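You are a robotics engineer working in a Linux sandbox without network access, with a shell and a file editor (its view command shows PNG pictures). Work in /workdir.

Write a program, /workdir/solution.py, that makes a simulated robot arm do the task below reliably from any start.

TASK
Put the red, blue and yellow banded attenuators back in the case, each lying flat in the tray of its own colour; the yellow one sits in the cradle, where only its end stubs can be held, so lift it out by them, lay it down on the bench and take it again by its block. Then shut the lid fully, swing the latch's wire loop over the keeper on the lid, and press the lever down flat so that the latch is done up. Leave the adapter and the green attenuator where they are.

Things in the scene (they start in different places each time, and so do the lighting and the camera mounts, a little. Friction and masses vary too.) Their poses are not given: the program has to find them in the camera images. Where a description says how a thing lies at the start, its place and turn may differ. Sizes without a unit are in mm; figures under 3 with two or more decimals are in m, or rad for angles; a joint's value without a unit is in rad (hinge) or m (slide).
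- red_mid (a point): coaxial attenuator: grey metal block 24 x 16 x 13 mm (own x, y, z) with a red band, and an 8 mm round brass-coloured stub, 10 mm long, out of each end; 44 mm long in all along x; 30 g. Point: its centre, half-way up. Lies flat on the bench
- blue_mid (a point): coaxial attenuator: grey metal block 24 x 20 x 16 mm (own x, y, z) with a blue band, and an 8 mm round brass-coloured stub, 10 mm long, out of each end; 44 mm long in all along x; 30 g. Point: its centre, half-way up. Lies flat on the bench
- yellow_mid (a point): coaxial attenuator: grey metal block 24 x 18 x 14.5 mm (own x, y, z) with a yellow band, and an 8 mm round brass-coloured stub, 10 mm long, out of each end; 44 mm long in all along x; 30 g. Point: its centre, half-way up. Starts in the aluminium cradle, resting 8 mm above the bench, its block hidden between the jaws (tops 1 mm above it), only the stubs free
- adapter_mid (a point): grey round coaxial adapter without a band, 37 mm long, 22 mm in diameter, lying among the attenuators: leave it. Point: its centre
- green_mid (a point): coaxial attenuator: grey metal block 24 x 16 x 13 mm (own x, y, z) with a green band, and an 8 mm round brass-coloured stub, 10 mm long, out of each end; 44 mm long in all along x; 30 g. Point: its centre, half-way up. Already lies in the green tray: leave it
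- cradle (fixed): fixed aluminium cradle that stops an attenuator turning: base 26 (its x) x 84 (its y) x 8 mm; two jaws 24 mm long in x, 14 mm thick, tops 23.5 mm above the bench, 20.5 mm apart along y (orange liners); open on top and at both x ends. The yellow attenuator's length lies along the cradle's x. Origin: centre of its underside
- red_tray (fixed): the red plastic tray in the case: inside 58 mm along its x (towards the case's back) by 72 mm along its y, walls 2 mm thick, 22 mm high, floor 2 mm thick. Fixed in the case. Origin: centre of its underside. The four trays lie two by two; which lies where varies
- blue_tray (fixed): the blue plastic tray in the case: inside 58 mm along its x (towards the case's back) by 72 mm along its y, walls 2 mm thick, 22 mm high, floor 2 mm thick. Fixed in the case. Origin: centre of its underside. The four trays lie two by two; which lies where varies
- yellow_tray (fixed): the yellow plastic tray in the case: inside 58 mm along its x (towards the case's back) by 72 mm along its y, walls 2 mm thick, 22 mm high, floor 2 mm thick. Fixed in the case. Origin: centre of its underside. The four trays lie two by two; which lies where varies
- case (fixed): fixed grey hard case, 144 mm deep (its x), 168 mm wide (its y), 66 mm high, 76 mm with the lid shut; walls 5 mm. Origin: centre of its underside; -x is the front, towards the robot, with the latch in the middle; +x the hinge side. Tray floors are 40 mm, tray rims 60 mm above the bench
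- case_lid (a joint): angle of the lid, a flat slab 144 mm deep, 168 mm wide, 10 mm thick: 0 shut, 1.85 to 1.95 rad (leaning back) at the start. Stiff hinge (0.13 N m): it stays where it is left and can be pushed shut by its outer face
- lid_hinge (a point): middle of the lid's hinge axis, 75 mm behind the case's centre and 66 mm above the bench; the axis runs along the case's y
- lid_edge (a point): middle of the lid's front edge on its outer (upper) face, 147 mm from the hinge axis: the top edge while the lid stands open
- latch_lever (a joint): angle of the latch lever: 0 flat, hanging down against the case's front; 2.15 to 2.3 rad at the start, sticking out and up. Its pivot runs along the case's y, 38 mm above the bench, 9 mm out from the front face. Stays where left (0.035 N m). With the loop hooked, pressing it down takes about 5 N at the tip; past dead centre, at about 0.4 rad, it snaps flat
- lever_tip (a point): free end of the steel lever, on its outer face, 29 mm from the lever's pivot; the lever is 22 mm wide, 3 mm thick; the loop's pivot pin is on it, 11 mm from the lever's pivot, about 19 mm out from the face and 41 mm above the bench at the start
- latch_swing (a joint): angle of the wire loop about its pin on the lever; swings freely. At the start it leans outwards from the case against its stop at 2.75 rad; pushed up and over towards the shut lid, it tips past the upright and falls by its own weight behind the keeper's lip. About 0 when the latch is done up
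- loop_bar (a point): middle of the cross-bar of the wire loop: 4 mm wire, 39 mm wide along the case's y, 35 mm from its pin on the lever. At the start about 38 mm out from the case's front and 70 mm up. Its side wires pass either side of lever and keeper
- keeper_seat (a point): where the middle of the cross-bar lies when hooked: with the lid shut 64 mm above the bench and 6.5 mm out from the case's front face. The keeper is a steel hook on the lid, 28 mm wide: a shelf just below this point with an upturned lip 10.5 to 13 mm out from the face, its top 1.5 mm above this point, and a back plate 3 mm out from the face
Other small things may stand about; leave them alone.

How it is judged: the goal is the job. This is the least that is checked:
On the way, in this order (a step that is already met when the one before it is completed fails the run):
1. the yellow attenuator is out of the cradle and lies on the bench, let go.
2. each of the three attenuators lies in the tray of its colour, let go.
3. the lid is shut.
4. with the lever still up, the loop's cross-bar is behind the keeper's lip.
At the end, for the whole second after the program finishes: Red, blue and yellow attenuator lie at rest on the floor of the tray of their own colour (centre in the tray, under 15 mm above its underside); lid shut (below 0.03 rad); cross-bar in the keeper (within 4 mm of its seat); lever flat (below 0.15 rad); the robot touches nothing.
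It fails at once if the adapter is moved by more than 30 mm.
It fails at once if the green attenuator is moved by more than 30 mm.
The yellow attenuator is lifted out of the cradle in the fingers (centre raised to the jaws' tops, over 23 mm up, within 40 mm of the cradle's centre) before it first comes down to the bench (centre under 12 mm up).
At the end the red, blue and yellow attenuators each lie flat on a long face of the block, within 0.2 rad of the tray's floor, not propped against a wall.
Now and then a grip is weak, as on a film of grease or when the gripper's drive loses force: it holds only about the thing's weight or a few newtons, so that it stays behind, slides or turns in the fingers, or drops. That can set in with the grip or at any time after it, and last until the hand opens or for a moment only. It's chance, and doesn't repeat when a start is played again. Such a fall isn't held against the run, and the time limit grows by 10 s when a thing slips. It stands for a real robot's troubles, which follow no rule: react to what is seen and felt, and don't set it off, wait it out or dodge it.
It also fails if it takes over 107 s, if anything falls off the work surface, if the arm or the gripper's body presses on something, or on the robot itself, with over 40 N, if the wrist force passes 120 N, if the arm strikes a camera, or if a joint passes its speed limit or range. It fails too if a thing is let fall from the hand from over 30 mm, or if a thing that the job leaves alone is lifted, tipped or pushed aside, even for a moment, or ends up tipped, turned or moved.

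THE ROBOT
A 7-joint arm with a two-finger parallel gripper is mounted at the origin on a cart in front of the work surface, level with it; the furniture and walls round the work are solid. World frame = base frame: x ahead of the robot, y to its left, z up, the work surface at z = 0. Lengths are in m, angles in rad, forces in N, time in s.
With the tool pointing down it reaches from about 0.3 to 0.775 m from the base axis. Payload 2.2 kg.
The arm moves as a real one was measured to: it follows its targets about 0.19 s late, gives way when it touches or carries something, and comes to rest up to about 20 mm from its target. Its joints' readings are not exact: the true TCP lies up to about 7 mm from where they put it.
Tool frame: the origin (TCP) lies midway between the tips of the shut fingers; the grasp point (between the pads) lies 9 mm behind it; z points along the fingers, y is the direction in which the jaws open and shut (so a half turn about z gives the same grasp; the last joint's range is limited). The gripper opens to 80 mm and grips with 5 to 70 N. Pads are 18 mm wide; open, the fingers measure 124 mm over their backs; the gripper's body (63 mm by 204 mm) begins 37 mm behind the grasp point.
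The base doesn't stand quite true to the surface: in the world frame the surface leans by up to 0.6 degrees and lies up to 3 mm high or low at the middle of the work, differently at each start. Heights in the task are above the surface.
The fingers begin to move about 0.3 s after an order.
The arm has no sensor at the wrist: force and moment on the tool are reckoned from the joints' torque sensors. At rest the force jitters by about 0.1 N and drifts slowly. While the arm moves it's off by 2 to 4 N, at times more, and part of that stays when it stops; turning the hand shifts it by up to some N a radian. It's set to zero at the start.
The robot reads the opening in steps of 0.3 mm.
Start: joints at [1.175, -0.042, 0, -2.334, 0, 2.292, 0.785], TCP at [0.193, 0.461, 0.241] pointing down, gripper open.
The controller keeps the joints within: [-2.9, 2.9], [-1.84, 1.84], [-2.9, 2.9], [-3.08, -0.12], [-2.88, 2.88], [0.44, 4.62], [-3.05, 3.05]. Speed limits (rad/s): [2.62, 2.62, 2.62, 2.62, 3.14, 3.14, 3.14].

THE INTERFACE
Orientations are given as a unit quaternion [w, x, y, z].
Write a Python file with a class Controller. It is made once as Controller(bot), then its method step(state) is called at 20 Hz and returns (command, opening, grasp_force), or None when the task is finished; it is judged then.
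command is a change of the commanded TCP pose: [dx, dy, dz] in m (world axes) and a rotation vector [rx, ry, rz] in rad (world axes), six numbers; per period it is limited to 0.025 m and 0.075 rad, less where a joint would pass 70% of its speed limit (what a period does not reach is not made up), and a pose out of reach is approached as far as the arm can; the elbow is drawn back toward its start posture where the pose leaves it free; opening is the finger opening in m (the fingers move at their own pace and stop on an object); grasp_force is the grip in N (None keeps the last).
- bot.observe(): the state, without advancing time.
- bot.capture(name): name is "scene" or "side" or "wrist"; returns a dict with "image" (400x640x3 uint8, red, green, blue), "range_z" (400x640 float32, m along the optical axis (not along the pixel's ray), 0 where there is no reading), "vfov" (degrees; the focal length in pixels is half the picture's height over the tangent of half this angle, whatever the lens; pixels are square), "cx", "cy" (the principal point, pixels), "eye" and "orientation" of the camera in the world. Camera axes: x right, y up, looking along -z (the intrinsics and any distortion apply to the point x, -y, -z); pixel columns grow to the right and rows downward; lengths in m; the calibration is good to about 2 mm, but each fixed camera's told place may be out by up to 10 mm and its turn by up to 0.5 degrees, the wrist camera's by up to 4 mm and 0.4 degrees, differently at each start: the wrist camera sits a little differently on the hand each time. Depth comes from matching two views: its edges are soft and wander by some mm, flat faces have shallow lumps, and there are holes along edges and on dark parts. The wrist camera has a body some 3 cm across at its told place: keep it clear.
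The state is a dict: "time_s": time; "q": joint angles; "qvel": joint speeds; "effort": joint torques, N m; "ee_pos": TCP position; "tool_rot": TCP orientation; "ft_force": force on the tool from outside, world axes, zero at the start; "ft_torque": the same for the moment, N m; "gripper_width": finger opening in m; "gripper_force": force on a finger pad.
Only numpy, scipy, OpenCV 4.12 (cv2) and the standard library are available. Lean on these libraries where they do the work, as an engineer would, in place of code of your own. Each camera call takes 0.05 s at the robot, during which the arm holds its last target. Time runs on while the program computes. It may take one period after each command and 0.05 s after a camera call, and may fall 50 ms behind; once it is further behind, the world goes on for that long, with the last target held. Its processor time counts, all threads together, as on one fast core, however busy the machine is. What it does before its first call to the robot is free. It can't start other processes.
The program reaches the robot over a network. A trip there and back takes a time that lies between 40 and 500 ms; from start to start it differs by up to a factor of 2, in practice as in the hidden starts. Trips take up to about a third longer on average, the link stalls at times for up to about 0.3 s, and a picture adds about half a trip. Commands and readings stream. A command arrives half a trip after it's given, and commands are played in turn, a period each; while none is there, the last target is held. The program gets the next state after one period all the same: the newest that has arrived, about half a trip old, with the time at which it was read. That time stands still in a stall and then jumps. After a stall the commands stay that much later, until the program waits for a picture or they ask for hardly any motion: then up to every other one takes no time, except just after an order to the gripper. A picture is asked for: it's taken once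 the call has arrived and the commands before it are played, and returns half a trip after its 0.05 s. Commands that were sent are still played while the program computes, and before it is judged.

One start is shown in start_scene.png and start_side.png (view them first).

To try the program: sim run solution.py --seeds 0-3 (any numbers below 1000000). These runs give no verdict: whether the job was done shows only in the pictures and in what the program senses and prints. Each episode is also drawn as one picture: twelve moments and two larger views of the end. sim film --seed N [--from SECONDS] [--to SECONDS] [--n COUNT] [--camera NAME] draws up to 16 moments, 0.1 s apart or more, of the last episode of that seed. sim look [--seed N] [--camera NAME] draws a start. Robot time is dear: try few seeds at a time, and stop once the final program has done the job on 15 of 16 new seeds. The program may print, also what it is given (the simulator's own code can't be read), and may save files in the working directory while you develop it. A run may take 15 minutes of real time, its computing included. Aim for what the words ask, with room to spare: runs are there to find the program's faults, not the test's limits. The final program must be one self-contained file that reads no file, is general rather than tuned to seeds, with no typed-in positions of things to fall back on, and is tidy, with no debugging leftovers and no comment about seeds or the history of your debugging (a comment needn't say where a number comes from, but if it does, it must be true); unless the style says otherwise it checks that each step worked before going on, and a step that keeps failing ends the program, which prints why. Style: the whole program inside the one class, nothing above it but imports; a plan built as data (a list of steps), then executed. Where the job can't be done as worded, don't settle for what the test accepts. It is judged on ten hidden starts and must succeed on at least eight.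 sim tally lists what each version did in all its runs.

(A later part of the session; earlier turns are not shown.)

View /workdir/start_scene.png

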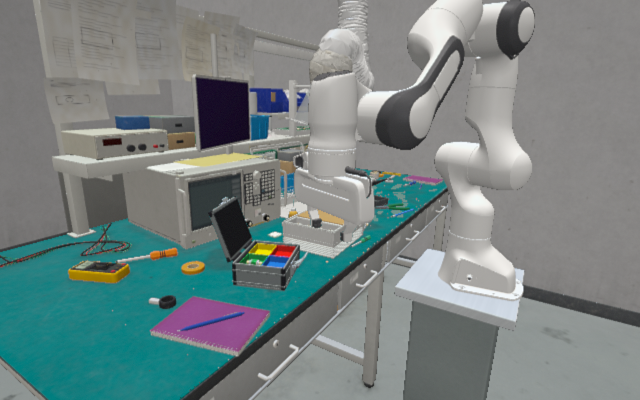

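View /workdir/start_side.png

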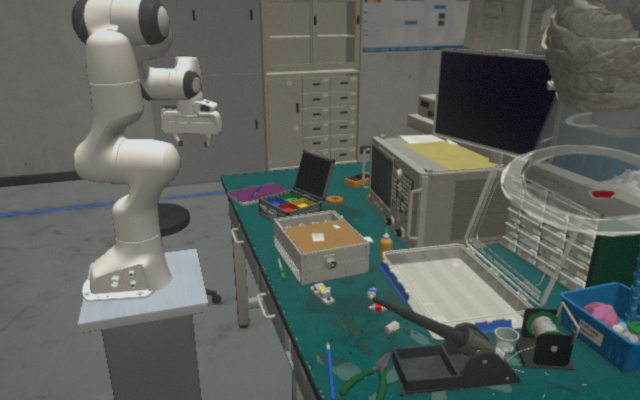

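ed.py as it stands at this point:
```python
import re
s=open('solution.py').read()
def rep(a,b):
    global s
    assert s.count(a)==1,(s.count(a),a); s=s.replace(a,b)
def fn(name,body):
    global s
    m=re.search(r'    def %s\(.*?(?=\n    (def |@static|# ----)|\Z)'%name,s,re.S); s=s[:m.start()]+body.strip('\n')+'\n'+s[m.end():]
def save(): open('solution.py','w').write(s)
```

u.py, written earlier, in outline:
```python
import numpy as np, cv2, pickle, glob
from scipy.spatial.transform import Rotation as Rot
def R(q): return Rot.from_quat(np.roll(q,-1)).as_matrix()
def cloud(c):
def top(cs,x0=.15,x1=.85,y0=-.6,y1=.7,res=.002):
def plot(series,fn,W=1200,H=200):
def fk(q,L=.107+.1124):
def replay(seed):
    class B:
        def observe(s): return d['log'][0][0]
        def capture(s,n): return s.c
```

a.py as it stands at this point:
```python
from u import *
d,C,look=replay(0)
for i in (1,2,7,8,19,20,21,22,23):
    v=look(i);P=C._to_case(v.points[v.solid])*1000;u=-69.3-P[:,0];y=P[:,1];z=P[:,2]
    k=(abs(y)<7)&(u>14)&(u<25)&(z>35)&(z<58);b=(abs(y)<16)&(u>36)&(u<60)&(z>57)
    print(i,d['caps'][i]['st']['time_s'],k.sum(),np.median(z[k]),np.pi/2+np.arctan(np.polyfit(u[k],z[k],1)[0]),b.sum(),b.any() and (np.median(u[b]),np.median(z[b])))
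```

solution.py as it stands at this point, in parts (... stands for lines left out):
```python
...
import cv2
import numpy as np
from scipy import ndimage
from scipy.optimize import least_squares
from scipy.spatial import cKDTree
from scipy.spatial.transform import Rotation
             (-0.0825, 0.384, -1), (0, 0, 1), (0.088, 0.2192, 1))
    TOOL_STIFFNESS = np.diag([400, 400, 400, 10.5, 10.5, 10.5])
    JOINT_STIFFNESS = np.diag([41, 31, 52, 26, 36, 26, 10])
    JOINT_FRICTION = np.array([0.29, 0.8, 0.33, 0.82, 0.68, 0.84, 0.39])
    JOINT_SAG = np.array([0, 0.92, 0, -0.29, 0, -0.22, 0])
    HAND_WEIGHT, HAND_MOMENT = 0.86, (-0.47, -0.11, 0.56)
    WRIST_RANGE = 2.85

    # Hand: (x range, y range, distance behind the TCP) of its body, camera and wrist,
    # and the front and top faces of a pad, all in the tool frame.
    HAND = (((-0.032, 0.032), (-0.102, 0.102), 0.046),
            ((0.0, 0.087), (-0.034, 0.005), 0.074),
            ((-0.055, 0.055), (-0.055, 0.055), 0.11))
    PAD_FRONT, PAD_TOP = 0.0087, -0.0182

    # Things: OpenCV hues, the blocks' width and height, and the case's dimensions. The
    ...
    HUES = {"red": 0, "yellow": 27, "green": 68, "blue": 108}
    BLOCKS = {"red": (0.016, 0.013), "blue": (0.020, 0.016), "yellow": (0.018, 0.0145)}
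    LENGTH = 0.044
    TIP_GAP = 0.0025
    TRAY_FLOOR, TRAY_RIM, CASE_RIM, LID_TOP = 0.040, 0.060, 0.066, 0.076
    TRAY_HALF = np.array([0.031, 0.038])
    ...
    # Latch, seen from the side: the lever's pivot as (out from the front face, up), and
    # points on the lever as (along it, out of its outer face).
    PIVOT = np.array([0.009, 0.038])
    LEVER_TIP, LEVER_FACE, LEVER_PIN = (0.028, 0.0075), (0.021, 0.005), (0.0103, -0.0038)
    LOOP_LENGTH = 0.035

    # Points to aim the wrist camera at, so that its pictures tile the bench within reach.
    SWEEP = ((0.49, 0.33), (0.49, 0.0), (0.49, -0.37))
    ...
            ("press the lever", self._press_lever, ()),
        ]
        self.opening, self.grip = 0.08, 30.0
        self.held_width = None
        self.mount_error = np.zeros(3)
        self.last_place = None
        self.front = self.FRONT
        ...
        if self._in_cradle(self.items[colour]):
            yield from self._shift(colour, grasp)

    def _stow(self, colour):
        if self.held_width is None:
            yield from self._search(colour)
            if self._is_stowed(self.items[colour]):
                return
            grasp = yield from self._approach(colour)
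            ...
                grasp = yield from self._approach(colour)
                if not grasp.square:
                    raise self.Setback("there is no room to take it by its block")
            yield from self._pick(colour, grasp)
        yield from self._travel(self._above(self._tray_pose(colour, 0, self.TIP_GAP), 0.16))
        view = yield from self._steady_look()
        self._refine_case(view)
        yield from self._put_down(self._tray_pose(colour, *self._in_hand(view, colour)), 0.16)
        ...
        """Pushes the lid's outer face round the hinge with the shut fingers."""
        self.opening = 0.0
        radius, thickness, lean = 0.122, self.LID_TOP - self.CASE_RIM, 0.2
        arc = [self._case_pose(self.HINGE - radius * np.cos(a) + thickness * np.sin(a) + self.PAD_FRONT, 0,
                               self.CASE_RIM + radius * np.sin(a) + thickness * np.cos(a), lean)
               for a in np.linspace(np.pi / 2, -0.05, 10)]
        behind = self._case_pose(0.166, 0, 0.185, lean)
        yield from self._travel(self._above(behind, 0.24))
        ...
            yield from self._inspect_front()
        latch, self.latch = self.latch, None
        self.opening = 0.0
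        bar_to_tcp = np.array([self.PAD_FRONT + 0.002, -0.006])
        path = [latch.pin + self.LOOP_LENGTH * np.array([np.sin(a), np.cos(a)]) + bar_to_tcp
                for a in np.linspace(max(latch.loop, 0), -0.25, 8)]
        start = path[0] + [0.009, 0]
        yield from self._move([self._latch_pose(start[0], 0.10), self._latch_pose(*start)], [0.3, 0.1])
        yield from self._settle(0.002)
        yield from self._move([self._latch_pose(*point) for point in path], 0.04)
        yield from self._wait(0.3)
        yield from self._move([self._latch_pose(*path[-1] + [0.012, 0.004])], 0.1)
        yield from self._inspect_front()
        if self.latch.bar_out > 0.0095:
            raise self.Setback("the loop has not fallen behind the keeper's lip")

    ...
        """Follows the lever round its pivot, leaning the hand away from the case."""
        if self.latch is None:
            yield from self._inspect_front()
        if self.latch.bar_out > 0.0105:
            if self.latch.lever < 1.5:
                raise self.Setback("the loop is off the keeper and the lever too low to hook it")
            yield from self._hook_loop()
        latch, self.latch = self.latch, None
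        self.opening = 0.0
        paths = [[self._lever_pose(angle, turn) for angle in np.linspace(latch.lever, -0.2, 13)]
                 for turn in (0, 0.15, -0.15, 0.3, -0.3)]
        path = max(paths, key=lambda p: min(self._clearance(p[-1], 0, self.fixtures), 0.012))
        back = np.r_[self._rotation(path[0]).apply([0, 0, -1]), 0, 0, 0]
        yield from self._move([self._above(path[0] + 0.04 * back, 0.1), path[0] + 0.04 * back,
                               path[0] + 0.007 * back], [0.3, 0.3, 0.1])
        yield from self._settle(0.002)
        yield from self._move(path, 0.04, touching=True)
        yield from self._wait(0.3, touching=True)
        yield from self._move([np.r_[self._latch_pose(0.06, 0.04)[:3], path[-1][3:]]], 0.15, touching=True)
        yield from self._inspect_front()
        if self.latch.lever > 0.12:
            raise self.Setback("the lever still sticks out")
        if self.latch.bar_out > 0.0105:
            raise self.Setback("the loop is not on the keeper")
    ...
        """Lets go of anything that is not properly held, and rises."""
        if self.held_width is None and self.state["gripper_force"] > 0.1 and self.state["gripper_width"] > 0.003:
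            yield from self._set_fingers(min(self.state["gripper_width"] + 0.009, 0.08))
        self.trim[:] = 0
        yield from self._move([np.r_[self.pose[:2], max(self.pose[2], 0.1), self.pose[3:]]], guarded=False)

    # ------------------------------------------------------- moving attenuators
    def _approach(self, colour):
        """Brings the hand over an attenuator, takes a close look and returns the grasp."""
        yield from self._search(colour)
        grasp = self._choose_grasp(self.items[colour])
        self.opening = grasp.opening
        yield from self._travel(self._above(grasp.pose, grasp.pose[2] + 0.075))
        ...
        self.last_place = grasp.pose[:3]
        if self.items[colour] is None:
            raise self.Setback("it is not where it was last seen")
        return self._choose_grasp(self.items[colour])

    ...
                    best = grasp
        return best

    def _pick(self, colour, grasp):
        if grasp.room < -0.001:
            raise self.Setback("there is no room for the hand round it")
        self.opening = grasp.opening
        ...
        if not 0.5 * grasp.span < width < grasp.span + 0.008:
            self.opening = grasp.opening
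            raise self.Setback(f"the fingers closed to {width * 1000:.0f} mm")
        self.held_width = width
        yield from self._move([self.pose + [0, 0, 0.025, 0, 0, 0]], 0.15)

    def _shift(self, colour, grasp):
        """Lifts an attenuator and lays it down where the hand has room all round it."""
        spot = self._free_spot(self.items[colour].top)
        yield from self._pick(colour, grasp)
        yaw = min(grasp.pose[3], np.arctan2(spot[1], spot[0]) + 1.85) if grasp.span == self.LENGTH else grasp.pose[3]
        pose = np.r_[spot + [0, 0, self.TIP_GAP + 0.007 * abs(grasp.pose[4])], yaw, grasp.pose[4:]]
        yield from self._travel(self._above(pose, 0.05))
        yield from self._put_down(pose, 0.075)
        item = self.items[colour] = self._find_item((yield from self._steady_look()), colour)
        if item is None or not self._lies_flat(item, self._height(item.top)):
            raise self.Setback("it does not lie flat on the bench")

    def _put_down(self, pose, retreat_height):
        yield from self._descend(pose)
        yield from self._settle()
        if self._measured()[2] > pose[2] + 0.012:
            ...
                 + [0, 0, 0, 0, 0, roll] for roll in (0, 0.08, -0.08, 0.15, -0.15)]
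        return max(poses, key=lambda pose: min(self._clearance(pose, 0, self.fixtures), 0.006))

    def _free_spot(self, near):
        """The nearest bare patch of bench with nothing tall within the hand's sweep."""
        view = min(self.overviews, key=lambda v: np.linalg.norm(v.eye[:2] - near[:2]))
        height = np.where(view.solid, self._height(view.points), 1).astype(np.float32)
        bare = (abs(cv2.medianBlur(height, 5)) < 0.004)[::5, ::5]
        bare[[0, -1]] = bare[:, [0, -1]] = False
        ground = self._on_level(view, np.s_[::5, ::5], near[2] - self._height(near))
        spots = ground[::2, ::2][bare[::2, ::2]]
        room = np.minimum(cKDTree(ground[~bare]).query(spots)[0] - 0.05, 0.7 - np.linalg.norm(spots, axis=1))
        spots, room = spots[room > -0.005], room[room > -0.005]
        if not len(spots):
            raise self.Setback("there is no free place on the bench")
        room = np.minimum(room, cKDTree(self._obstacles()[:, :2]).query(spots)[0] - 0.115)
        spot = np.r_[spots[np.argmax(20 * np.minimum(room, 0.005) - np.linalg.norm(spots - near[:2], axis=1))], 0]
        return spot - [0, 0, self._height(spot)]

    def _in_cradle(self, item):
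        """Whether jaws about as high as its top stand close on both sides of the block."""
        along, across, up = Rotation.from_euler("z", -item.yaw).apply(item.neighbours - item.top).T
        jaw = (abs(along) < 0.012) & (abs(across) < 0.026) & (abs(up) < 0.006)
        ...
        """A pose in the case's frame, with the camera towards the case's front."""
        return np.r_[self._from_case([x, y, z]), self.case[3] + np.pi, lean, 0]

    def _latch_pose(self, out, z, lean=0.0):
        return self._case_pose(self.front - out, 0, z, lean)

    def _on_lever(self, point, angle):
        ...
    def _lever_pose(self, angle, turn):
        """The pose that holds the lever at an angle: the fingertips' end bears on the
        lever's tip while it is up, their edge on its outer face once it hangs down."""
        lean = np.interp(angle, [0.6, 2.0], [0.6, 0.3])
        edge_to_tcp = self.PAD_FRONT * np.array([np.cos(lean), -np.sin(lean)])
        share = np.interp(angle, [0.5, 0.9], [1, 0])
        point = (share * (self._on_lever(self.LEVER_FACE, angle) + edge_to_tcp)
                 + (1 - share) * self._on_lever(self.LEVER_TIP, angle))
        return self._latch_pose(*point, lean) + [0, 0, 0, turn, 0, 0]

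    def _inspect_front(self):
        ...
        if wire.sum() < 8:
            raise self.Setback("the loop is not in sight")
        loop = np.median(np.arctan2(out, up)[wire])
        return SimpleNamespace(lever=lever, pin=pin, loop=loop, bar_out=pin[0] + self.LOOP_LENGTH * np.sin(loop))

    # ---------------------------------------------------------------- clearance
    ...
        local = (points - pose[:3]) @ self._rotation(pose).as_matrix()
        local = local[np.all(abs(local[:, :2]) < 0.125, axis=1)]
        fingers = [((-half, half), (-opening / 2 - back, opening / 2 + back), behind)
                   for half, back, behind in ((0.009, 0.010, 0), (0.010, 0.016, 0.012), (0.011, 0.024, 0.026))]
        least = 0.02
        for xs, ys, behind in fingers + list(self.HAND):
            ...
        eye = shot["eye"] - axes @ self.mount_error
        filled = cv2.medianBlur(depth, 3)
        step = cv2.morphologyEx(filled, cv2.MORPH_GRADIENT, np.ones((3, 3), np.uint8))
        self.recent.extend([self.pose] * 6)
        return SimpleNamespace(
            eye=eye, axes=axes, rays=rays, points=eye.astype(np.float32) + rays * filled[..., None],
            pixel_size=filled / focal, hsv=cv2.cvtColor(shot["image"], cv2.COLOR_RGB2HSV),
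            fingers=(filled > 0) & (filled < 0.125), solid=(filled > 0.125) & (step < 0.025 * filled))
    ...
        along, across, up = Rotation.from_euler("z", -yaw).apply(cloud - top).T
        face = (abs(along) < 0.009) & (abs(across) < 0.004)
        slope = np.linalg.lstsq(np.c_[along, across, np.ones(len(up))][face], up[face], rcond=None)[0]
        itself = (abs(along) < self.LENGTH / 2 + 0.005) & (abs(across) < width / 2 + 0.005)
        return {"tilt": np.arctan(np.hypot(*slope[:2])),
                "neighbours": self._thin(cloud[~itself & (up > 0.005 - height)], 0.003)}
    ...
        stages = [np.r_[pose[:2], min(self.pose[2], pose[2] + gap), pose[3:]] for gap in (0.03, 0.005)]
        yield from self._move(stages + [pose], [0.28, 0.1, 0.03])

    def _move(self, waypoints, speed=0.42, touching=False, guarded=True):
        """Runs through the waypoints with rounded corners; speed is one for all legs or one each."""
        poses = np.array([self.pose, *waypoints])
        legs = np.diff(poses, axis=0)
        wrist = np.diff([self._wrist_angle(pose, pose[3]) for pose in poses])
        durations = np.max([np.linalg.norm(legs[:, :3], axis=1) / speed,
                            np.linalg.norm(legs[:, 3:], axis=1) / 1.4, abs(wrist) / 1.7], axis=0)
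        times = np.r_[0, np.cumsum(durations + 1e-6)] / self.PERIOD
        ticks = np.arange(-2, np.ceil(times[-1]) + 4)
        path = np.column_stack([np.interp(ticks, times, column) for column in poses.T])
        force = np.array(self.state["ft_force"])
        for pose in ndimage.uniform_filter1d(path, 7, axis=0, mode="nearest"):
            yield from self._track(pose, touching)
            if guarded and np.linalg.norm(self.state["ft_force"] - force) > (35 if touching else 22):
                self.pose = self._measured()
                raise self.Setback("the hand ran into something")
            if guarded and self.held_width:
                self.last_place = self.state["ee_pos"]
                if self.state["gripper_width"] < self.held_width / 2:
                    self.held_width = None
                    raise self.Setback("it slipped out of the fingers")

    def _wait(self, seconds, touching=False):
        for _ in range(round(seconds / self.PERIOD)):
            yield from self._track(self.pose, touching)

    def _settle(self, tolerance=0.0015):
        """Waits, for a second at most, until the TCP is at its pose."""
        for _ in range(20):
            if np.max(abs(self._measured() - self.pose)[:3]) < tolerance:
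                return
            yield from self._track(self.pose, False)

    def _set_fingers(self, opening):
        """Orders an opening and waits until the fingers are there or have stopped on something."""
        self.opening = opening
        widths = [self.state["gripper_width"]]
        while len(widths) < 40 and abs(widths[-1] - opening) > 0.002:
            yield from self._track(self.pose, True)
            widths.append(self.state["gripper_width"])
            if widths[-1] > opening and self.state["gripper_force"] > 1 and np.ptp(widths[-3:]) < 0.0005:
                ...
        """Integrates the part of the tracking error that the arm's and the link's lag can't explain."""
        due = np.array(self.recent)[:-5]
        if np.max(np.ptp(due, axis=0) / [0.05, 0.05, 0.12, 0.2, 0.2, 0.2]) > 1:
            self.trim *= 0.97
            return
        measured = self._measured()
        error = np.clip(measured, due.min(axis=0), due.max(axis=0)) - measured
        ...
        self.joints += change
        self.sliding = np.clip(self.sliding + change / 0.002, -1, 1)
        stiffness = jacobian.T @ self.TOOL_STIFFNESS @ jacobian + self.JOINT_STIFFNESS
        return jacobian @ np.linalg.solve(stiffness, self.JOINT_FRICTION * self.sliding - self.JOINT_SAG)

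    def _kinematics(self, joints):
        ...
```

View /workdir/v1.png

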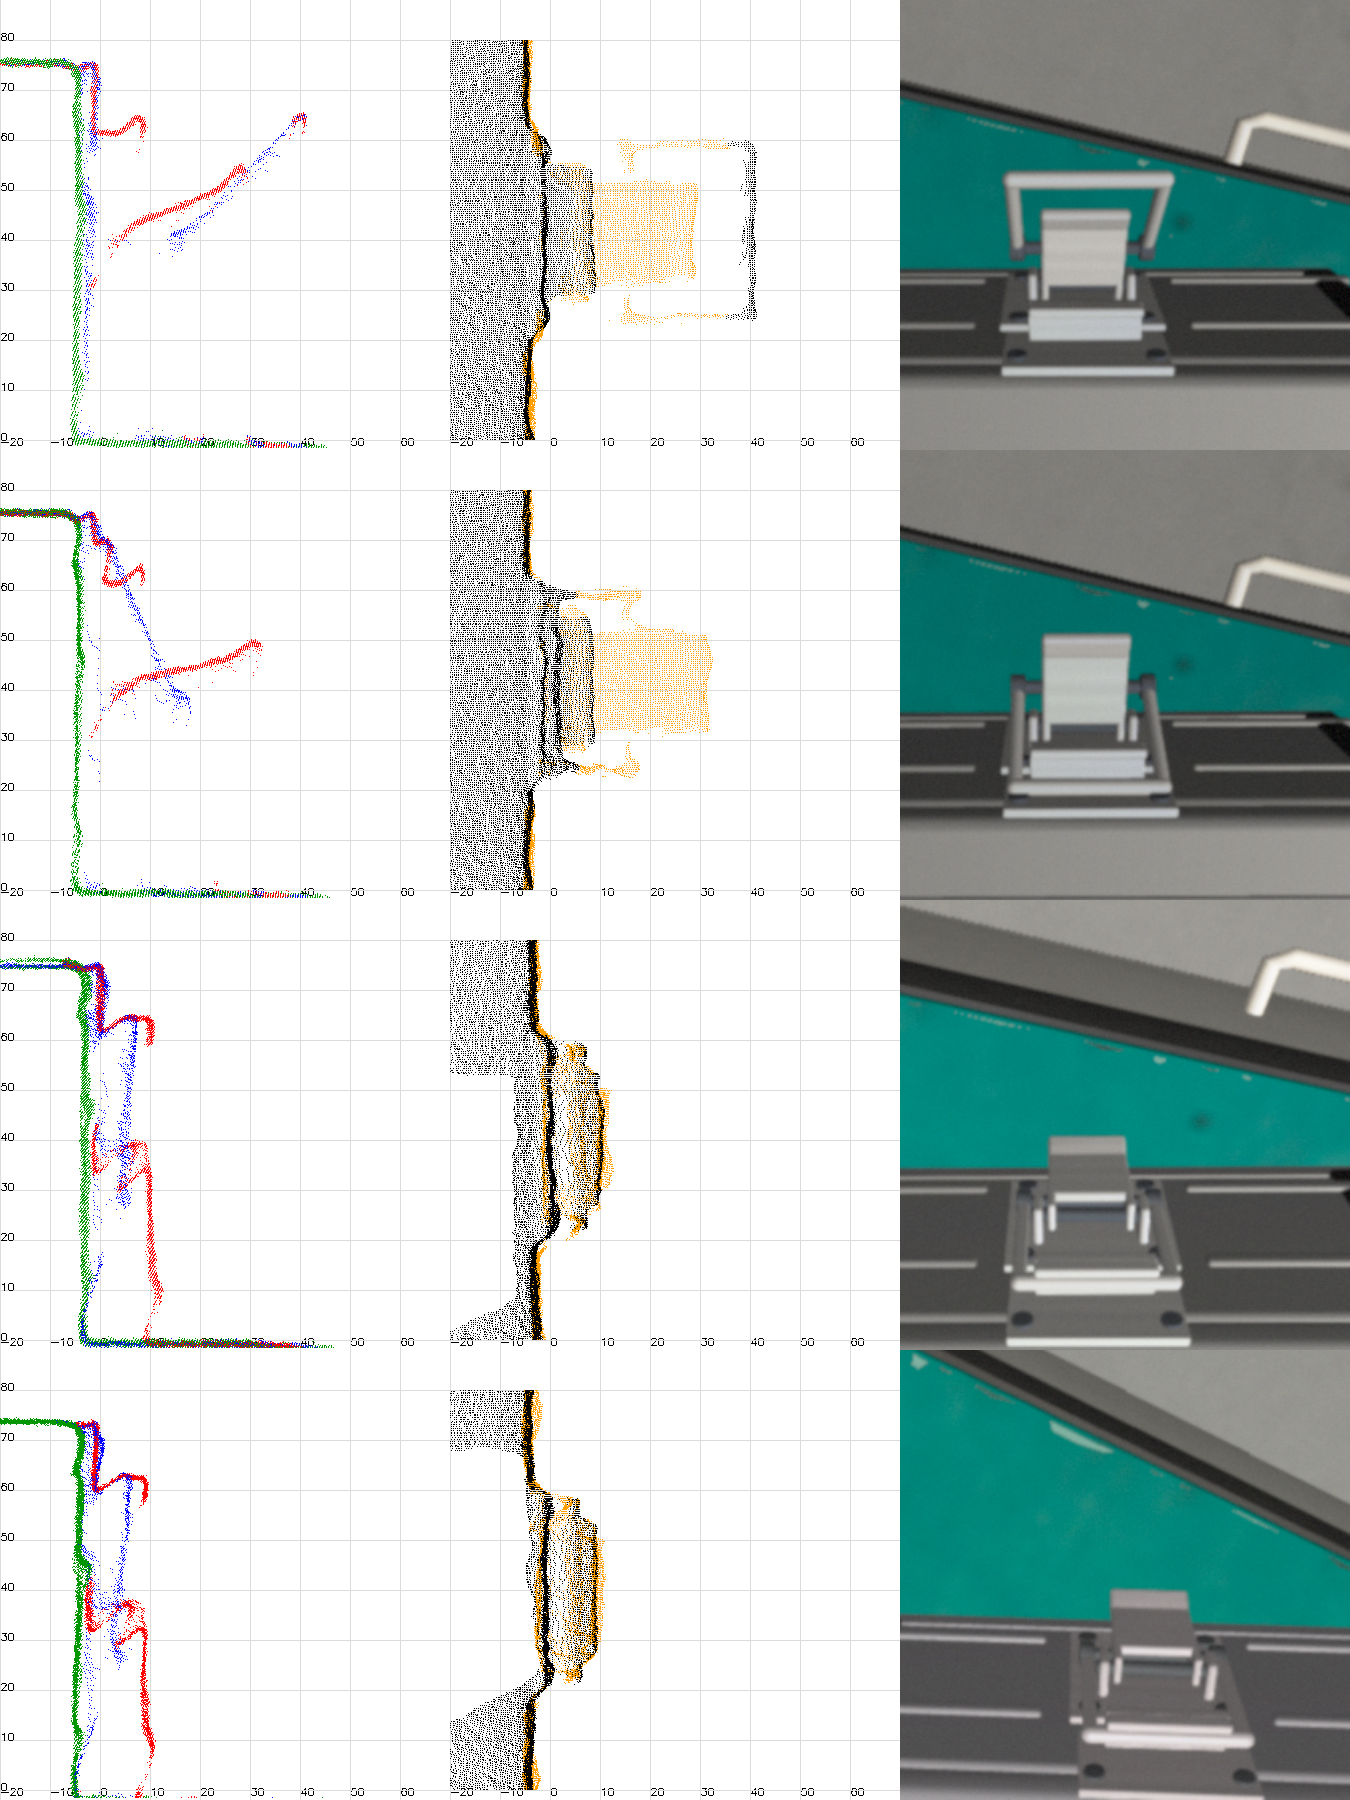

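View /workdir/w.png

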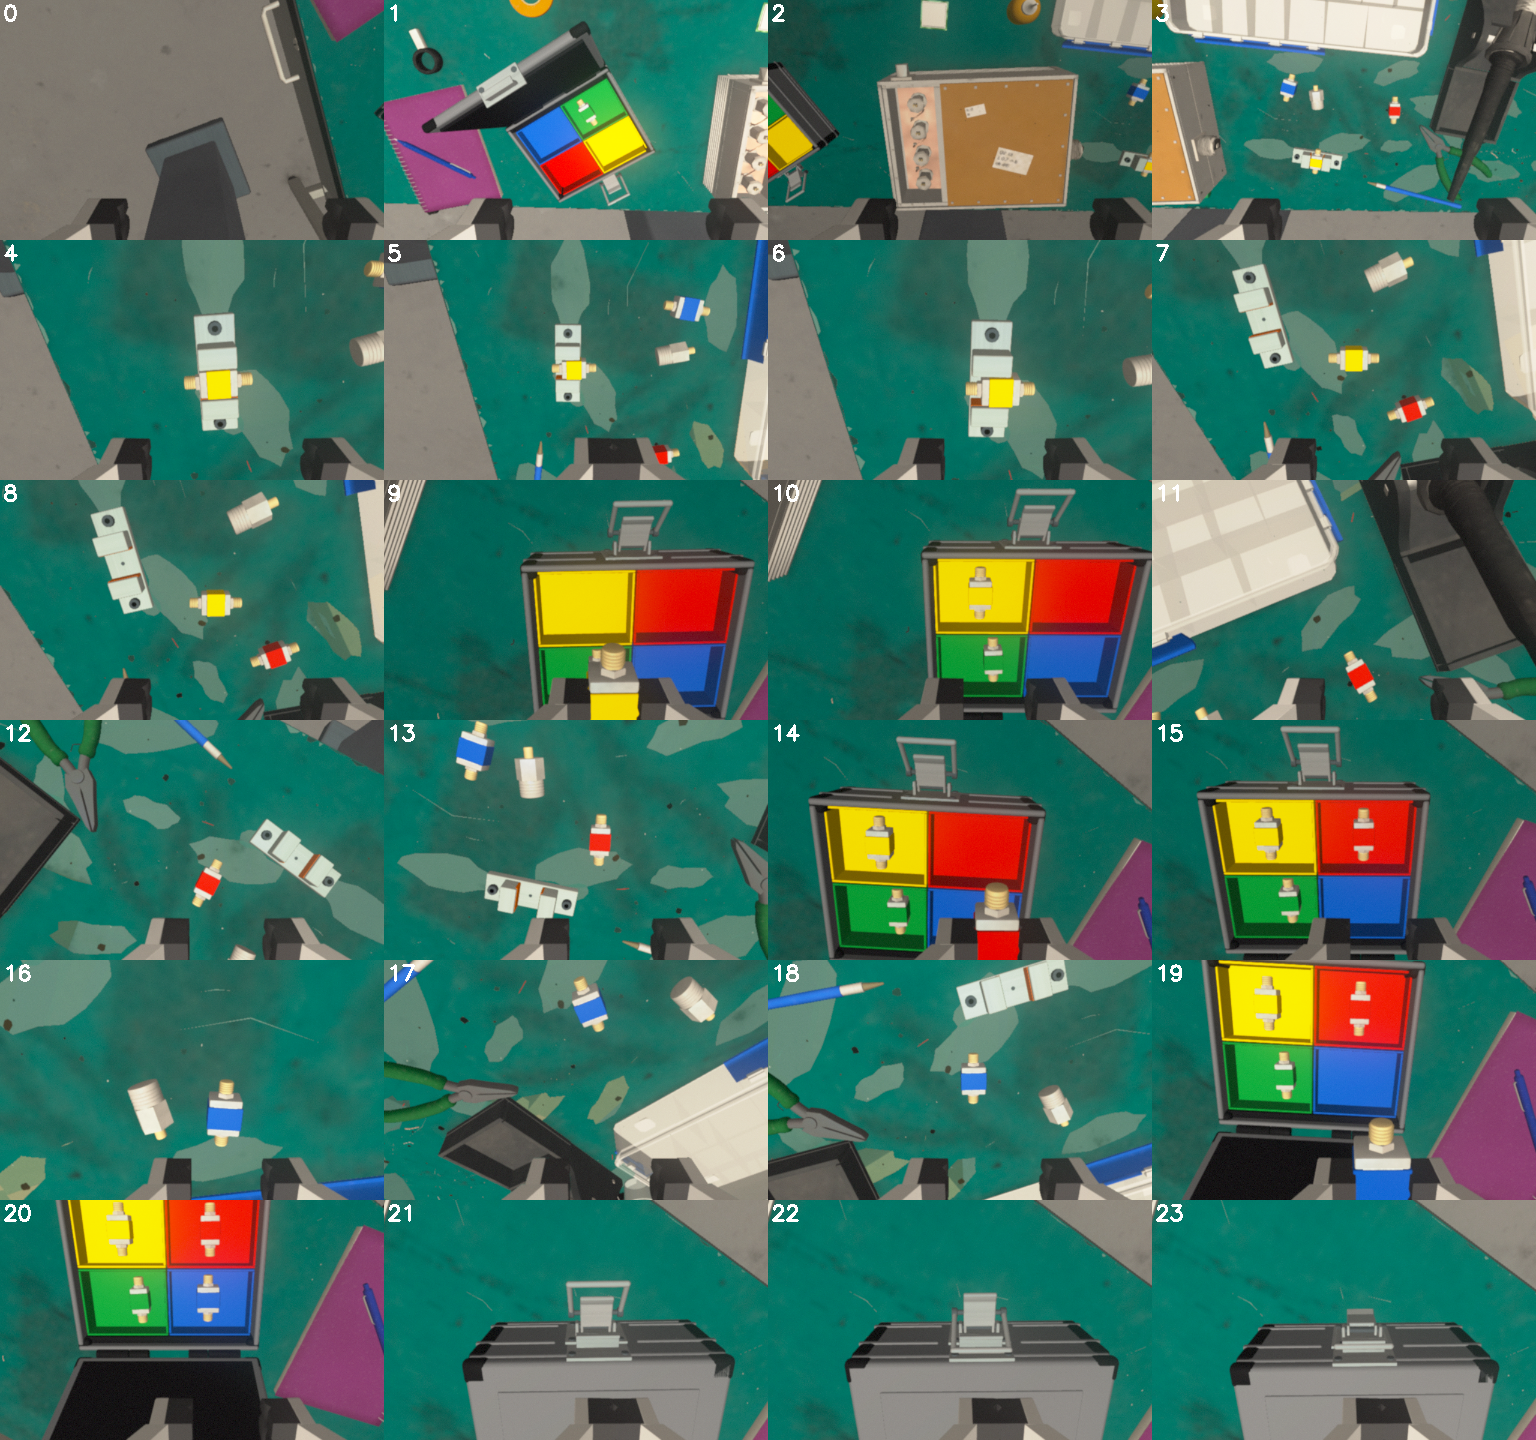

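```bash
cd /workdir; cat > e2.py <<'E'
from ed import *
rep('[0.29, 0.8, 0.33','[0.29, 0.62, 0.33')
rep("    WRIST_RANGE = 2.85\n","    JOINT_SPEED = 0.6 * np.array([2.62, 2.62, 2.62, 2.62, 3.14, 3.14, 3.14])\n    WRIST_RANGE = 2.85\n")
rep("TIP_GAP = 0.0025","TIP_GAP = 0.003")
rep("(0.028, 0.0075), (0.021, 0.005)","(0.028, 0.006), (0.021, 0.004)")
rep("    LOOP_LENGTH = 0.035\n","    LOOP_LENGTH, WIRE_RADIUS, LIP = 0.035, 0.002, 0.0115\n")
rep('''    TRIES = 4
''','''    class WeakGrip(Setback):
        """The fingers lost their force just after picking a thing up."""

    TRIES = 4
''')
rep('''    # Hand: (x range, y range, distance behind the TCP) of its body, camera and wrist,
    # and the front and top faces of a pad, all in the tool frame.
''','''    # Hand, in the tool frame: (x range, y range, distance behind the TCP) of its body,
    # camera and wrist; (half width, thickness, distance behind the TCP) along a finger;
    # and the faces of a pad that the camera sees.
''')
rep("    PAD_FRONT, PAD_TOP","    FINGER = ((0.009, 0.0145, 0), (0.0105, 0.018, 0.018), (0.0105, 0.024, 0.028))\n    PAD_FRONT, PAD_TOP")
rep("((0.009, 0.010, 0), (0.010, 0.016, 0.012), (0.011, 0.024, 0.026))]","self.FINGER]")
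rep("        self.held_width = None\n        self.mount_error","        self.held_width = self.picked_at = None\n        self.mount_error")
rep('''            yield from self._pick(colour, grasp)
        yield from self._travel(self._above(self._tray_pose(colour, 0, self.TIP_GAP), 0.16))
''','''            yield from self._carry(colour, grasp, over_tray)
        else:
            yield from self._travel(over_tray)
''')
rep('''    def _stow(self, colour):
''','''    def _stow(self, colour):
        """Takes an attenuator to its tray, first moving it into the open if it is hemmed in."""
        over_tray = self._above(self._tray_pose(colour, 0, self.TIP_GAP), 0.16)
''')
rep('''        bar_to_tcp = np.array([self.PAD_FRONT + 0.002, -0.006])
        path = [latch.pin + self.LOOP_LENGTH * np.array([np.sin(a), np.cos(a)]) + bar_to_tcp
                for a in np.linspace(max(latch.loop, 0), -0.25, 8)]
        start = path[0] + [0.009, 0]
''','''        # The fingers rise faster than the bar, so that friction does not press the lever down.
        path = [latch.pin + self.LOOP_LENGTH * np.array([np.sin(angle), np.cos(angle)])
                + [self.PAD_FRONT + self.WIRE_RADIUS, -overlap]
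                for angle, overlap in np.linspace([max(latch.loop, 0), 0.0095], [-0.25, 0.0055], 8)]
        start = path[0] + [0.008, -0.009 * np.sin(max(latch.loop, 0))]
''')
rep("self.latch.bar_out > 0.0095","self.latch.bar_out > self.LIP")
import ed; ed.s=ed.s.replace("bar_out > 0.0105","bar_out > self.LIP")
rep('''np.linspace(latch.lever, -0.2, 13)]
                 for turn in (0, 0.15, -0.15, 0.3, -0.3)]
        path = max(paths, key=lambda p: min(self._clearance(p[-1], 0, self.fixtures), 0.012))''','''np.linspace(latch.lever, -0.35, 13)]
                 for turn in (0, 0.08, -0.08, 0.16, -0.16)]
        path = max(paths, key=lambda p: min(self._clearance(p[-4], 0, self._obstacles()), 0.006))''')
rep("path[0] + 0.007 * back","path[0] + 0.009 * back")
rep('''        yield from self._wait(0.3, touching=True)
''','''        yield from self._wait(0.4, touching=True)
''')
rep("        self.trim[:] = 0\n","")
fn('_choose_grasp','''
    def _grasps(self, item):
        """Ways to take an attenuator, each with a rough cost in seconds. Only a square grasp of
        the block fits in a tray; the others serve to move it to a better place."""
        width, height = self.BLOCKS[item.colour]
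        styles = [(9, np.pi / 2, pitch, roll) for pitch in (0, 0.3, -0.3) for roll in (0, 0.06, -0.06)]
        if not self._in_cradle(item):
            styles += [(0, 0, pitch, roll) for pitch in (0, 0.25, -0.25) for roll in (0, 0.1, -0.1)]
            styles += [(10 + 6 * abs(turn), turn, pitch, 0)
                       for turn in (0, 0.25, -0.25, 0.5, -0.5) for pitch in (0, 0.4, -0.4, -0.6)]
        for (cost, turn, pitch, roll), half_turns, spare in product(styles, range(-2, 3), (0.018, 0.01)):
            yaw = item.yaw + turn + np.pi * half_turns
            if abs(self._wrist_angle(item.top, yaw)) > self.WRIST_RANGE:
                continue
            span = self.LENGTH if turn == np.pi / 2 else width + 0.02 * abs(turn)
            gap = self.TIP_GAP + 0.005 * abs(pitch) + 0.015 * abs(roll)
            turning = (abs(yaw - self.pose[3]) + 0.9 * abs(yaw - self.case[3] - np.pi)) / 1.4
            yield SimpleNamespace(
                pose=np.array([*item.top[:2], item.top[2] - height + gap, yaw, pitch, roll]),
                gap=gap, span=span, opening=span + spare, square=cost == 0,
                cost=cost + turning + 4 * abs(pitch) + 10 * abs(roll) - 150 * spare)

    def _choose_grasp(self, item):
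        """The cheapest grasp, once lack of room for the hand on its way down is paid for."""
        obstacles = self._obstacles()
        obstacles = obstacles[np.linalg.norm(obstacles[:, :2] - item.top[:2], axis=1) < 0.15]
        obstacles = np.vstack([obstacles - [0, 0, drop] for drop in (0, 0.025, 0.05, 0.075)])
        obstacles = obstacles[obstacles[:, 2] > item.top[2]]
        if not self._in_cradle(item):
            obstacles = np.vstack([obstacles, item.neighbours])
        best = None
        for grasp in sorted(self._grasps(item), key=lambda g: g.cost):
            if best is not None and grasp.cost >= best.cost:
                break
            grasp.room = self._clearance(grasp.pose, grasp.opening, obstacles)
            grasp.cost += 4000 * max(0.006 - grasp.room, 0)
            if best is None or grasp.cost < best.cost:
                best = grasp
        return best
''')
rep('''    def _pick(self, colour, grasp):
''','''    def _carry(self, colour, grasp, goal):
        """Picks an attenuator up and takes it to a pose. If the grip is weak it is put back."""
''')
rep('''        self.held_width = width
        yield from self._move([self.pose + [0, 0, 0.025, 0, 0, 0]], 0.15)
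''','''        self.held_width, self.picked_at = width, grasp.pose[:2]
        try:
            yield from self._move([self.pose + [0, 0, 0.025, 0, 0, 0]], 0.15)
            yield from self._travel(goal)
        except self.WeakGrip:
            self.picked_at = None
            yield from self._travel(self._above(grasp.pose, self.pose[2]))
            yield from self._put_down(grasp.pose, grasp.pose[2] + 0.075)
            raise
        self.picked_at = None
''')
fn('_shift','''
    def _shift(self, colour, grasp):
        """Lifts an attenuator and lays it down where the hand has room all round it."""
        spot = self._free_spot(self.items[colour].top)
        pose = np.r_[spot + [0, 0, grasp.gap], grasp.pose[3:]]
        if grasp.span == self.LENGTH:
            # Leave the last joint range enough for the quarter turn to the block.
            pose[3] -= max(np.pi / 2 + 0.2 - self.WRIST_RANGE - self._wrist_angle(spot, pose[3]), 0)
        yield from self._carry(colour, grasp, self._above(pose, 0.05))
        yield from self._put_down(pose, 0.075)
        item = self.items[colour] = self._find_item((yield from self._steady_look()), colour)
        if item is None or not self._lies_flat(item, self._height(item.top)):
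            raise self.Setback("it does not lie flat on the bench")
''')
fn('_free_spot','''
    def _free_spot(self, near):
        """The nearest bare patch of bench with nothing tall within the hand's sweep."""
        tall = cKDTree(self._obstacles()[:, :2])
        for view in sorted(self.overviews, key=lambda v: np.linalg.norm(v.eye[:2] - near[:2])):
            height = np.where(view.solid, self._height(view.points), 1).astype(np.float32)
            bare = (abs(cv2.medianBlur(height, 5)) < 0.004)[::5, ::5]
            bare[[0, -1]] = bare[:, [0, -1]] = False
            ground = self._on_level(view, np.s_[::5, ::5], near[2] - self._height(near))
            spots = ground[::2, ::2][bare[::2, ::2]]
            room = np.min([cKDTree(ground[~bare]).query(spots)[0] - 0.05, tall.query(spots)[0] - 0.115,
                           0.68 - np.linalg.norm(spots, axis=1)], axis=0)
            if np.any(room > -0.01):
                merit = 20 * np.minimum(room, 0.005) - np.linalg.norm(spots - near[:2], axis=1)
                spot = np.r_[spots[np.argmax(merit)], 0]
                return spot - [0, 0, self._height(spot)]
        raise self.Setback("there is no free place on the bench")
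''')
fn('_case_pose','''
    def _case_pose(self, x, y, z, lean=0.0, turn=0.0):
        """A pose in the case's frame, with the camera towards the case's front. The roll keeps
        a lean in the arm's own plane; out of that plane the wrist would have to swing round."""
        position, yaw = self._from_case([x, y, z]), self.case[3] + turn
        roll = -np.arctan(np.sin(lean) * np.tan(np.arctan2(position[1], position[0]) - yaw))
        return np.r_[position, yaw + np.pi, lean, roll]
''')
rep('''out, z, lean=0.0):
        return self._case_pose(self.front - out, 0, z, lean)''','''out, z, lean=0.0, turn=0.0):
        return self._case_pose(self.front - out, 0, z, lean, turn)''')
rep("[0.6, 2.0], [0.6, 0.3]","[0.4, 2.0], [0.42, 0.25]")
rep("[0.5, 0.9], [1, 0]","[0.7, 1.1], [1, 0]")
rep("lean) + [0, 0, 0, turn, 0, 0]","lean, turn)")
rep('''        return SimpleNamespace(lever=lever, pin=pin, loop=loop, bar_out=pin[0] + self.LOOP_LENGTH * np.sin(loop))''','''        bar_out = pin[0] + self.LOOP_LENGTH * np.sin(loop) - self.WIRE_RADIUS
        return SimpleNamespace(lever=lever, pin=pin, loop=loop, bar_out=bar_out)''')
rep('''        self.recent.extend([self.pose] * 6)
''','''        self.recent.extend([self.pose] * 6)
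        self.joints = np.array(self.bot.observe()["q"])
''')
rep("(abs(along) < self.LENGTH / 2 + 0.005) & (abs(across) < width / 2 + 0.005)","(abs(along) < self.LENGTH / 2 + 0.007) & (abs(across) < width / 2 + 0.007)")
fn('_move','''
    def _move(self, waypoints, speed=0.42, touching=False, guarded=True):
        """Runs through the waypoints with rounded corners; speed is one for all legs or one each."""
        poses = np.array([self.pose, *waypoints])
        legs = np.diff(poses, axis=0)
        durations = np.maximum(np.linalg.norm(legs[:, :3], axis=1) / speed,
                               np.linalg.norm(legs[:, 3:], axis=1) / 1.4)
        times = np.r_[0, np.cumsum(durations + 1e-6)] / self.PERIOD
        ticks = np.arange(-3, np.ceil(times[-1]) + 5)
        corners = make_interp_spline(times, poses, k=1)(np.clip(ticks, 0, times[-1]))
        path = make_interp_spline(ticks, ndimage.uniform_filter1d(corners, 7, axis=0, mode="nearest"), k=1)
        force, tick = np.array(self.state["ft_force"]), ticks[0]
        while tick < ticks[-2]:
            tick += self._pace(path(tick), path(tick + 1))
            yield from self._track(path(tick), touching)
            if guarded:
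                self._guard(force, 35 if touching else 25)

    def _pace(self, start, end):
        """The share of a step that the joints can make in one period."""
        twist = np.r_[end[:3] - start[:3], (self._rotation(end) * self._rotation(start).inv()).as_rotvec()]
        speeds = np.linalg.pinv(self._kinematics(self.joints)[2]) @ twist / self.PERIOD
        return 1 / np.clip(np.max(abs(speeds) / self.JOINT_SPEED), 1, 4)

    def _guard(self, force_before, limit):
        """Raises a Setback on a collision, or when a carried thing is lost or loosely held."""
        if np.linalg.norm(self.state["ft_force"] - force_before) > limit:
            self.pose = self._measured()
            raise self.Setback("the hand ran into something")
        if self.held_width is None:
            return
        self.last_place = self.state["ee_pos"]
        if self.state["gripper_width"] < self.held_width / 2:
            self.held_width = None
            raise self.Setback("it slipped out of the fingers")
        just_lifted = self.picked_at is not None and np.linalg.norm(self.pose[:2] - self.picked_at) < 0.06
        if just_lifted and self.state["gripper_force"] < 0.2 * self.grip:
            raise self.WeakGrip("the grip was weak")
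''')
rep("from scipy.optimize","from scipy.interpolate import make_interp_spline\nfrom scipy.optimize")
rep("            self.trim *= 0.97\n","")
rep('''        return jacobian @ np.linalg.solve(stiffness, self.JOINT_FRICTION * self.sliding - self.JOINT_SAG)''','''        load = np.r_[0, 0, -self.HAND_WEIGHT, np.cross(tool.apply(self.HAND_MOMENT), [0, 0, -1])]
        torque = self.JOINT_FRICTION * self.sliding - self.JOINT_SAG - load @ jacobian
        return jacobian @ np.linalg.solve(stiffness, torque)''')
rep('[0.29, 0.62, 0.33','[0.29, 0.75, 0.33')
save()
E
python3 e2.py; for i in 1 2 3; do cp d/s$i.pkl d/sold$i.pkl; done; cat > a.py <<'E'
from u import *
import time
for s in ('0','1','2','3'):
    d,C,look=replay(s);C.pose=np.array([.45,.3,.16,3.4,0,0])
    for i in range(3,len(d['caps'])):
      v=look(i)
      for c in ('red','blue'):
        it=C._find_item(v,c)
        if it and it.top[1]<0:
            t=time.process_time();g=C._choose_grasp(it);print(s,i,c,g.pose,g.opening,g.square,'%.4f %.3f'%(g.room,time.process_time()-t))
F=C.fixtures;F=F[np.argsort(F[:,2])];im=np.zeros((500,1400,3),np.uint8)
col=cv2.applyColorMap((C._height(F)/.15*255).clip(0,255).astype(np.uint8),cv2.COLORMAP_TURBO)[:,0]
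for p,c in zip(F,col): cv2.circle(im,(int((.7-p[1])*1000),int((.78-p[0])*1000)),2,c.tolist(),-1)
cv2.imwrite('v.png',im)
k=(F[:,0]>.58)&(F[:,1]<-.2)&(F[:,1]>-.45);print(np.percentile(C._height(F[k]),[50,90,99,100]))
E
python3 a.py
```

View /workdir/v.png

```text
0 3 red [ 0.5109 -0.4267  0.0081  0.8721  0.     -0.06  ] 0.062 False 0.0087 0.036
0 3 blue [ 0.5361 -0.3611  0.0084  0.9875  0.     -0.1   ] 0.038 True 0.0113 0.004
0 5 blue [ 0.5356 -0.3578  0.0083  1.0272  0.     -0.1   ] 0.038 True 0.0114 0.003
0 9 red [ 0.5129 -0.425   0.0085  0.8704  0.     -0.06  ] 0.062 False 0.0091 0.031
0 9 blue [ 0.5373 -0.3579  0.0085  1.0008  0.     -0.1   ] 0.038 True 0.0090 0.004
0 10 red [ 0.4505 -0.3708  0.0069  2.4156  0.      0.    ] 0.034 True 0.0200 0.003
0 10 blue [ 0.5361 -0.3569  0.0084  1.007   0.     -0.1   ] 0.038 True 0.0098 0.005
0 11 red [ 0.4496 -0.3728  0.007   2.4139  0.      0.    ] 0.034 True 0.0200 0.003
0 14 blue [ 0.5362 -0.3571  0.0095  1.0092  0.     -0.1   ] 0.038 True 0.0125 0.004
0 15 blue [ 0.4776 -0.3229  0.0076  2.8143  0.      0.    ] 0.038 True 0.0200 0.003
0 16 blue [ 0.4759 -0.326   0.0069  2.8232  0.      0.    ] 0.038 True 0.0200 0.003
1 3 red [ 0.5074 -0.4503  0.0117  1.5441  0.3    -0.06  ] 0.062 False 0.0022 0.110
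1 3 blue [ 0.5456 -0.285   0.0079  1.2609  0.     -0.06  ] 0.062 False 0.0070 0.044
1 5 red [ 0.5099 -0.4455  0.0086  1.4134  0.     -0.06  ] 0.062 False 0.0042 0.073
1 5 blue [ 0.5449 -0.2834  0.0067  1.2556  0.     -0.06  ] 0.062 False 0.0069 0.039
1 7 red [ 0.5088 -0.4477  0.0099  1.5666  0.3    -0.06  ] 0.062 False 0.0011 0.113
1 8 red [ 0.5088 -0.4474  0.0099  1.5661  0.3    -0.06  ] 0.062 False 0.0012 0.095
1 11 red [ 0.5099 -0.447   0.0101  1.5546  0.3    -0.06  ] 0.062 False 0.0011 0.102
1 12 red [ 0.4792 -0.3834  0.0082 -0.0066  0.      0.    ] 0.034 True 0.0095 0.003
1 13 red [ 0.478  -0.3815  0.0067 -0.0102  0.      0.    ] 0.034 True 0.0115 0.003
1 13 blue [ 0.5461 -0.2836  0.006   2.8085  0.      0.1   ] 0.03 True 0.0040 0.033
1 16 blue [ 0.5464 -0.2816  0.0081  2.8094  0.      0.1   ] 0.03 True 0.0039 0.036
1 17 blue [ 0.4766 -0.3774  0.0073  2.6907  0.      0.    ] 0.038 True 0.0160 0.003
1 18 blue [ 0.4747 -0.381   0.007   2.6656  0.      0.    ] 0.038 True 0.0130 0.003
2 3 red [ 0.4686 -0.3504  0.0035  2.9229  0.      0.    ] 0.034 True 0.0200 0.003
2 3 blue [ 0.4845 -0.2187  0.0051  2.1179 -0.6     0.    ] 0.038 False 0.0069 0.170
2 4 red [ 0.4661 -0.3461  0.0032  2.9255  0.      0.    ] 0.034 True 0.0200 0.003
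2 5 red [ 0.4687 -0.3455  0.0035  2.9166  0.      0.    ] 0.034 True 0.0136 0.003
2 6 blue [ 0.4813 -0.2154  0.0052  1.8807 -0.4     0.    ] 0.043 False 0.0125 0.169
2 9 red [ 0.4686 -0.3469  0.0039  2.9161  0.      0.    ] 0.034 True 0.0200 0.003
2 9 blue [ 0.3643 -0.4455 -0.0022  1.2871  0.25   -0.1   ] 0.038 True -0.0023 0.109
2 12 blue [ 0.4791 -0.2176  0.0056  1.8881 -0.4     0.    ] 0.043 False 0.0129 0.205
2 13 blue [ 0.4327 -0.2916  0.0028  2.0954  0.      0.    ] 0.038 True 0.0120 0.003
2 14 blue [ 0.4348 -0.2896  0.0035  2.0957  0.      0.    ] 0.038 True 0.0128 0.004
3 3 red [ 0.5402 -0.2819  0.0075  0.802   0.25   -0.1   ] 0.026000000000000002 True 0.0020 0.138
3 3 blue [ 0.5132 -0.4077  0.007   2.6293  0.      0.1   ] 0.038 True 0.0084 0.004
3 5 red [ 0.5383 -0.2799  0.0042  2.3964  0.3     0.    ] 0.062 False 0.0046 0.098
3 5 blue [ 0.5127 -0.4066  0.0051  2.6408  0.      0.1   ] 0.038 True 0.0098 0.004
3 7 blue [ 0.5106 -0.4048  0.0048  2.5635  0.      0.1   ] 0.038 True 0.0077 0.004
3 8 red [ 0.5344 -0.2801  0.0047  0.8638 -0.25   -0.1   ] 0.034 True 0.0089 0.014
3 11 red [ 0.5403 -0.2759  0.0061  2.3775  0.3     0.    ] 0.062 False 0.0056 0.067
3 11 blue [ 0.5158 -0.4015  0.0047  2.6491  0.      0.    ] 0.038 True 0.0100 0.003
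3 12 red [ 0.458  -0.3087  0.0033  2.818   0.      0.    ] 0.034 True 0.0200 0.002
3 12 blue [ 0.5203 -0.3987  0.0003  2.6578  0.      0.    ] 0.03 True 0.0040 0.021
3 13 red [ 0.4564 -0.3106  0.0028  2.8155  0.      0.    ] 0.034 True 0.0200 0.002
3 16 blue [ 0.5151 -0.4056  0.0046  2.6397  0.      0.    ] 0.038 True 0.0068 0.003
[0.0414 0.0449 0.0459 0.0461]
```

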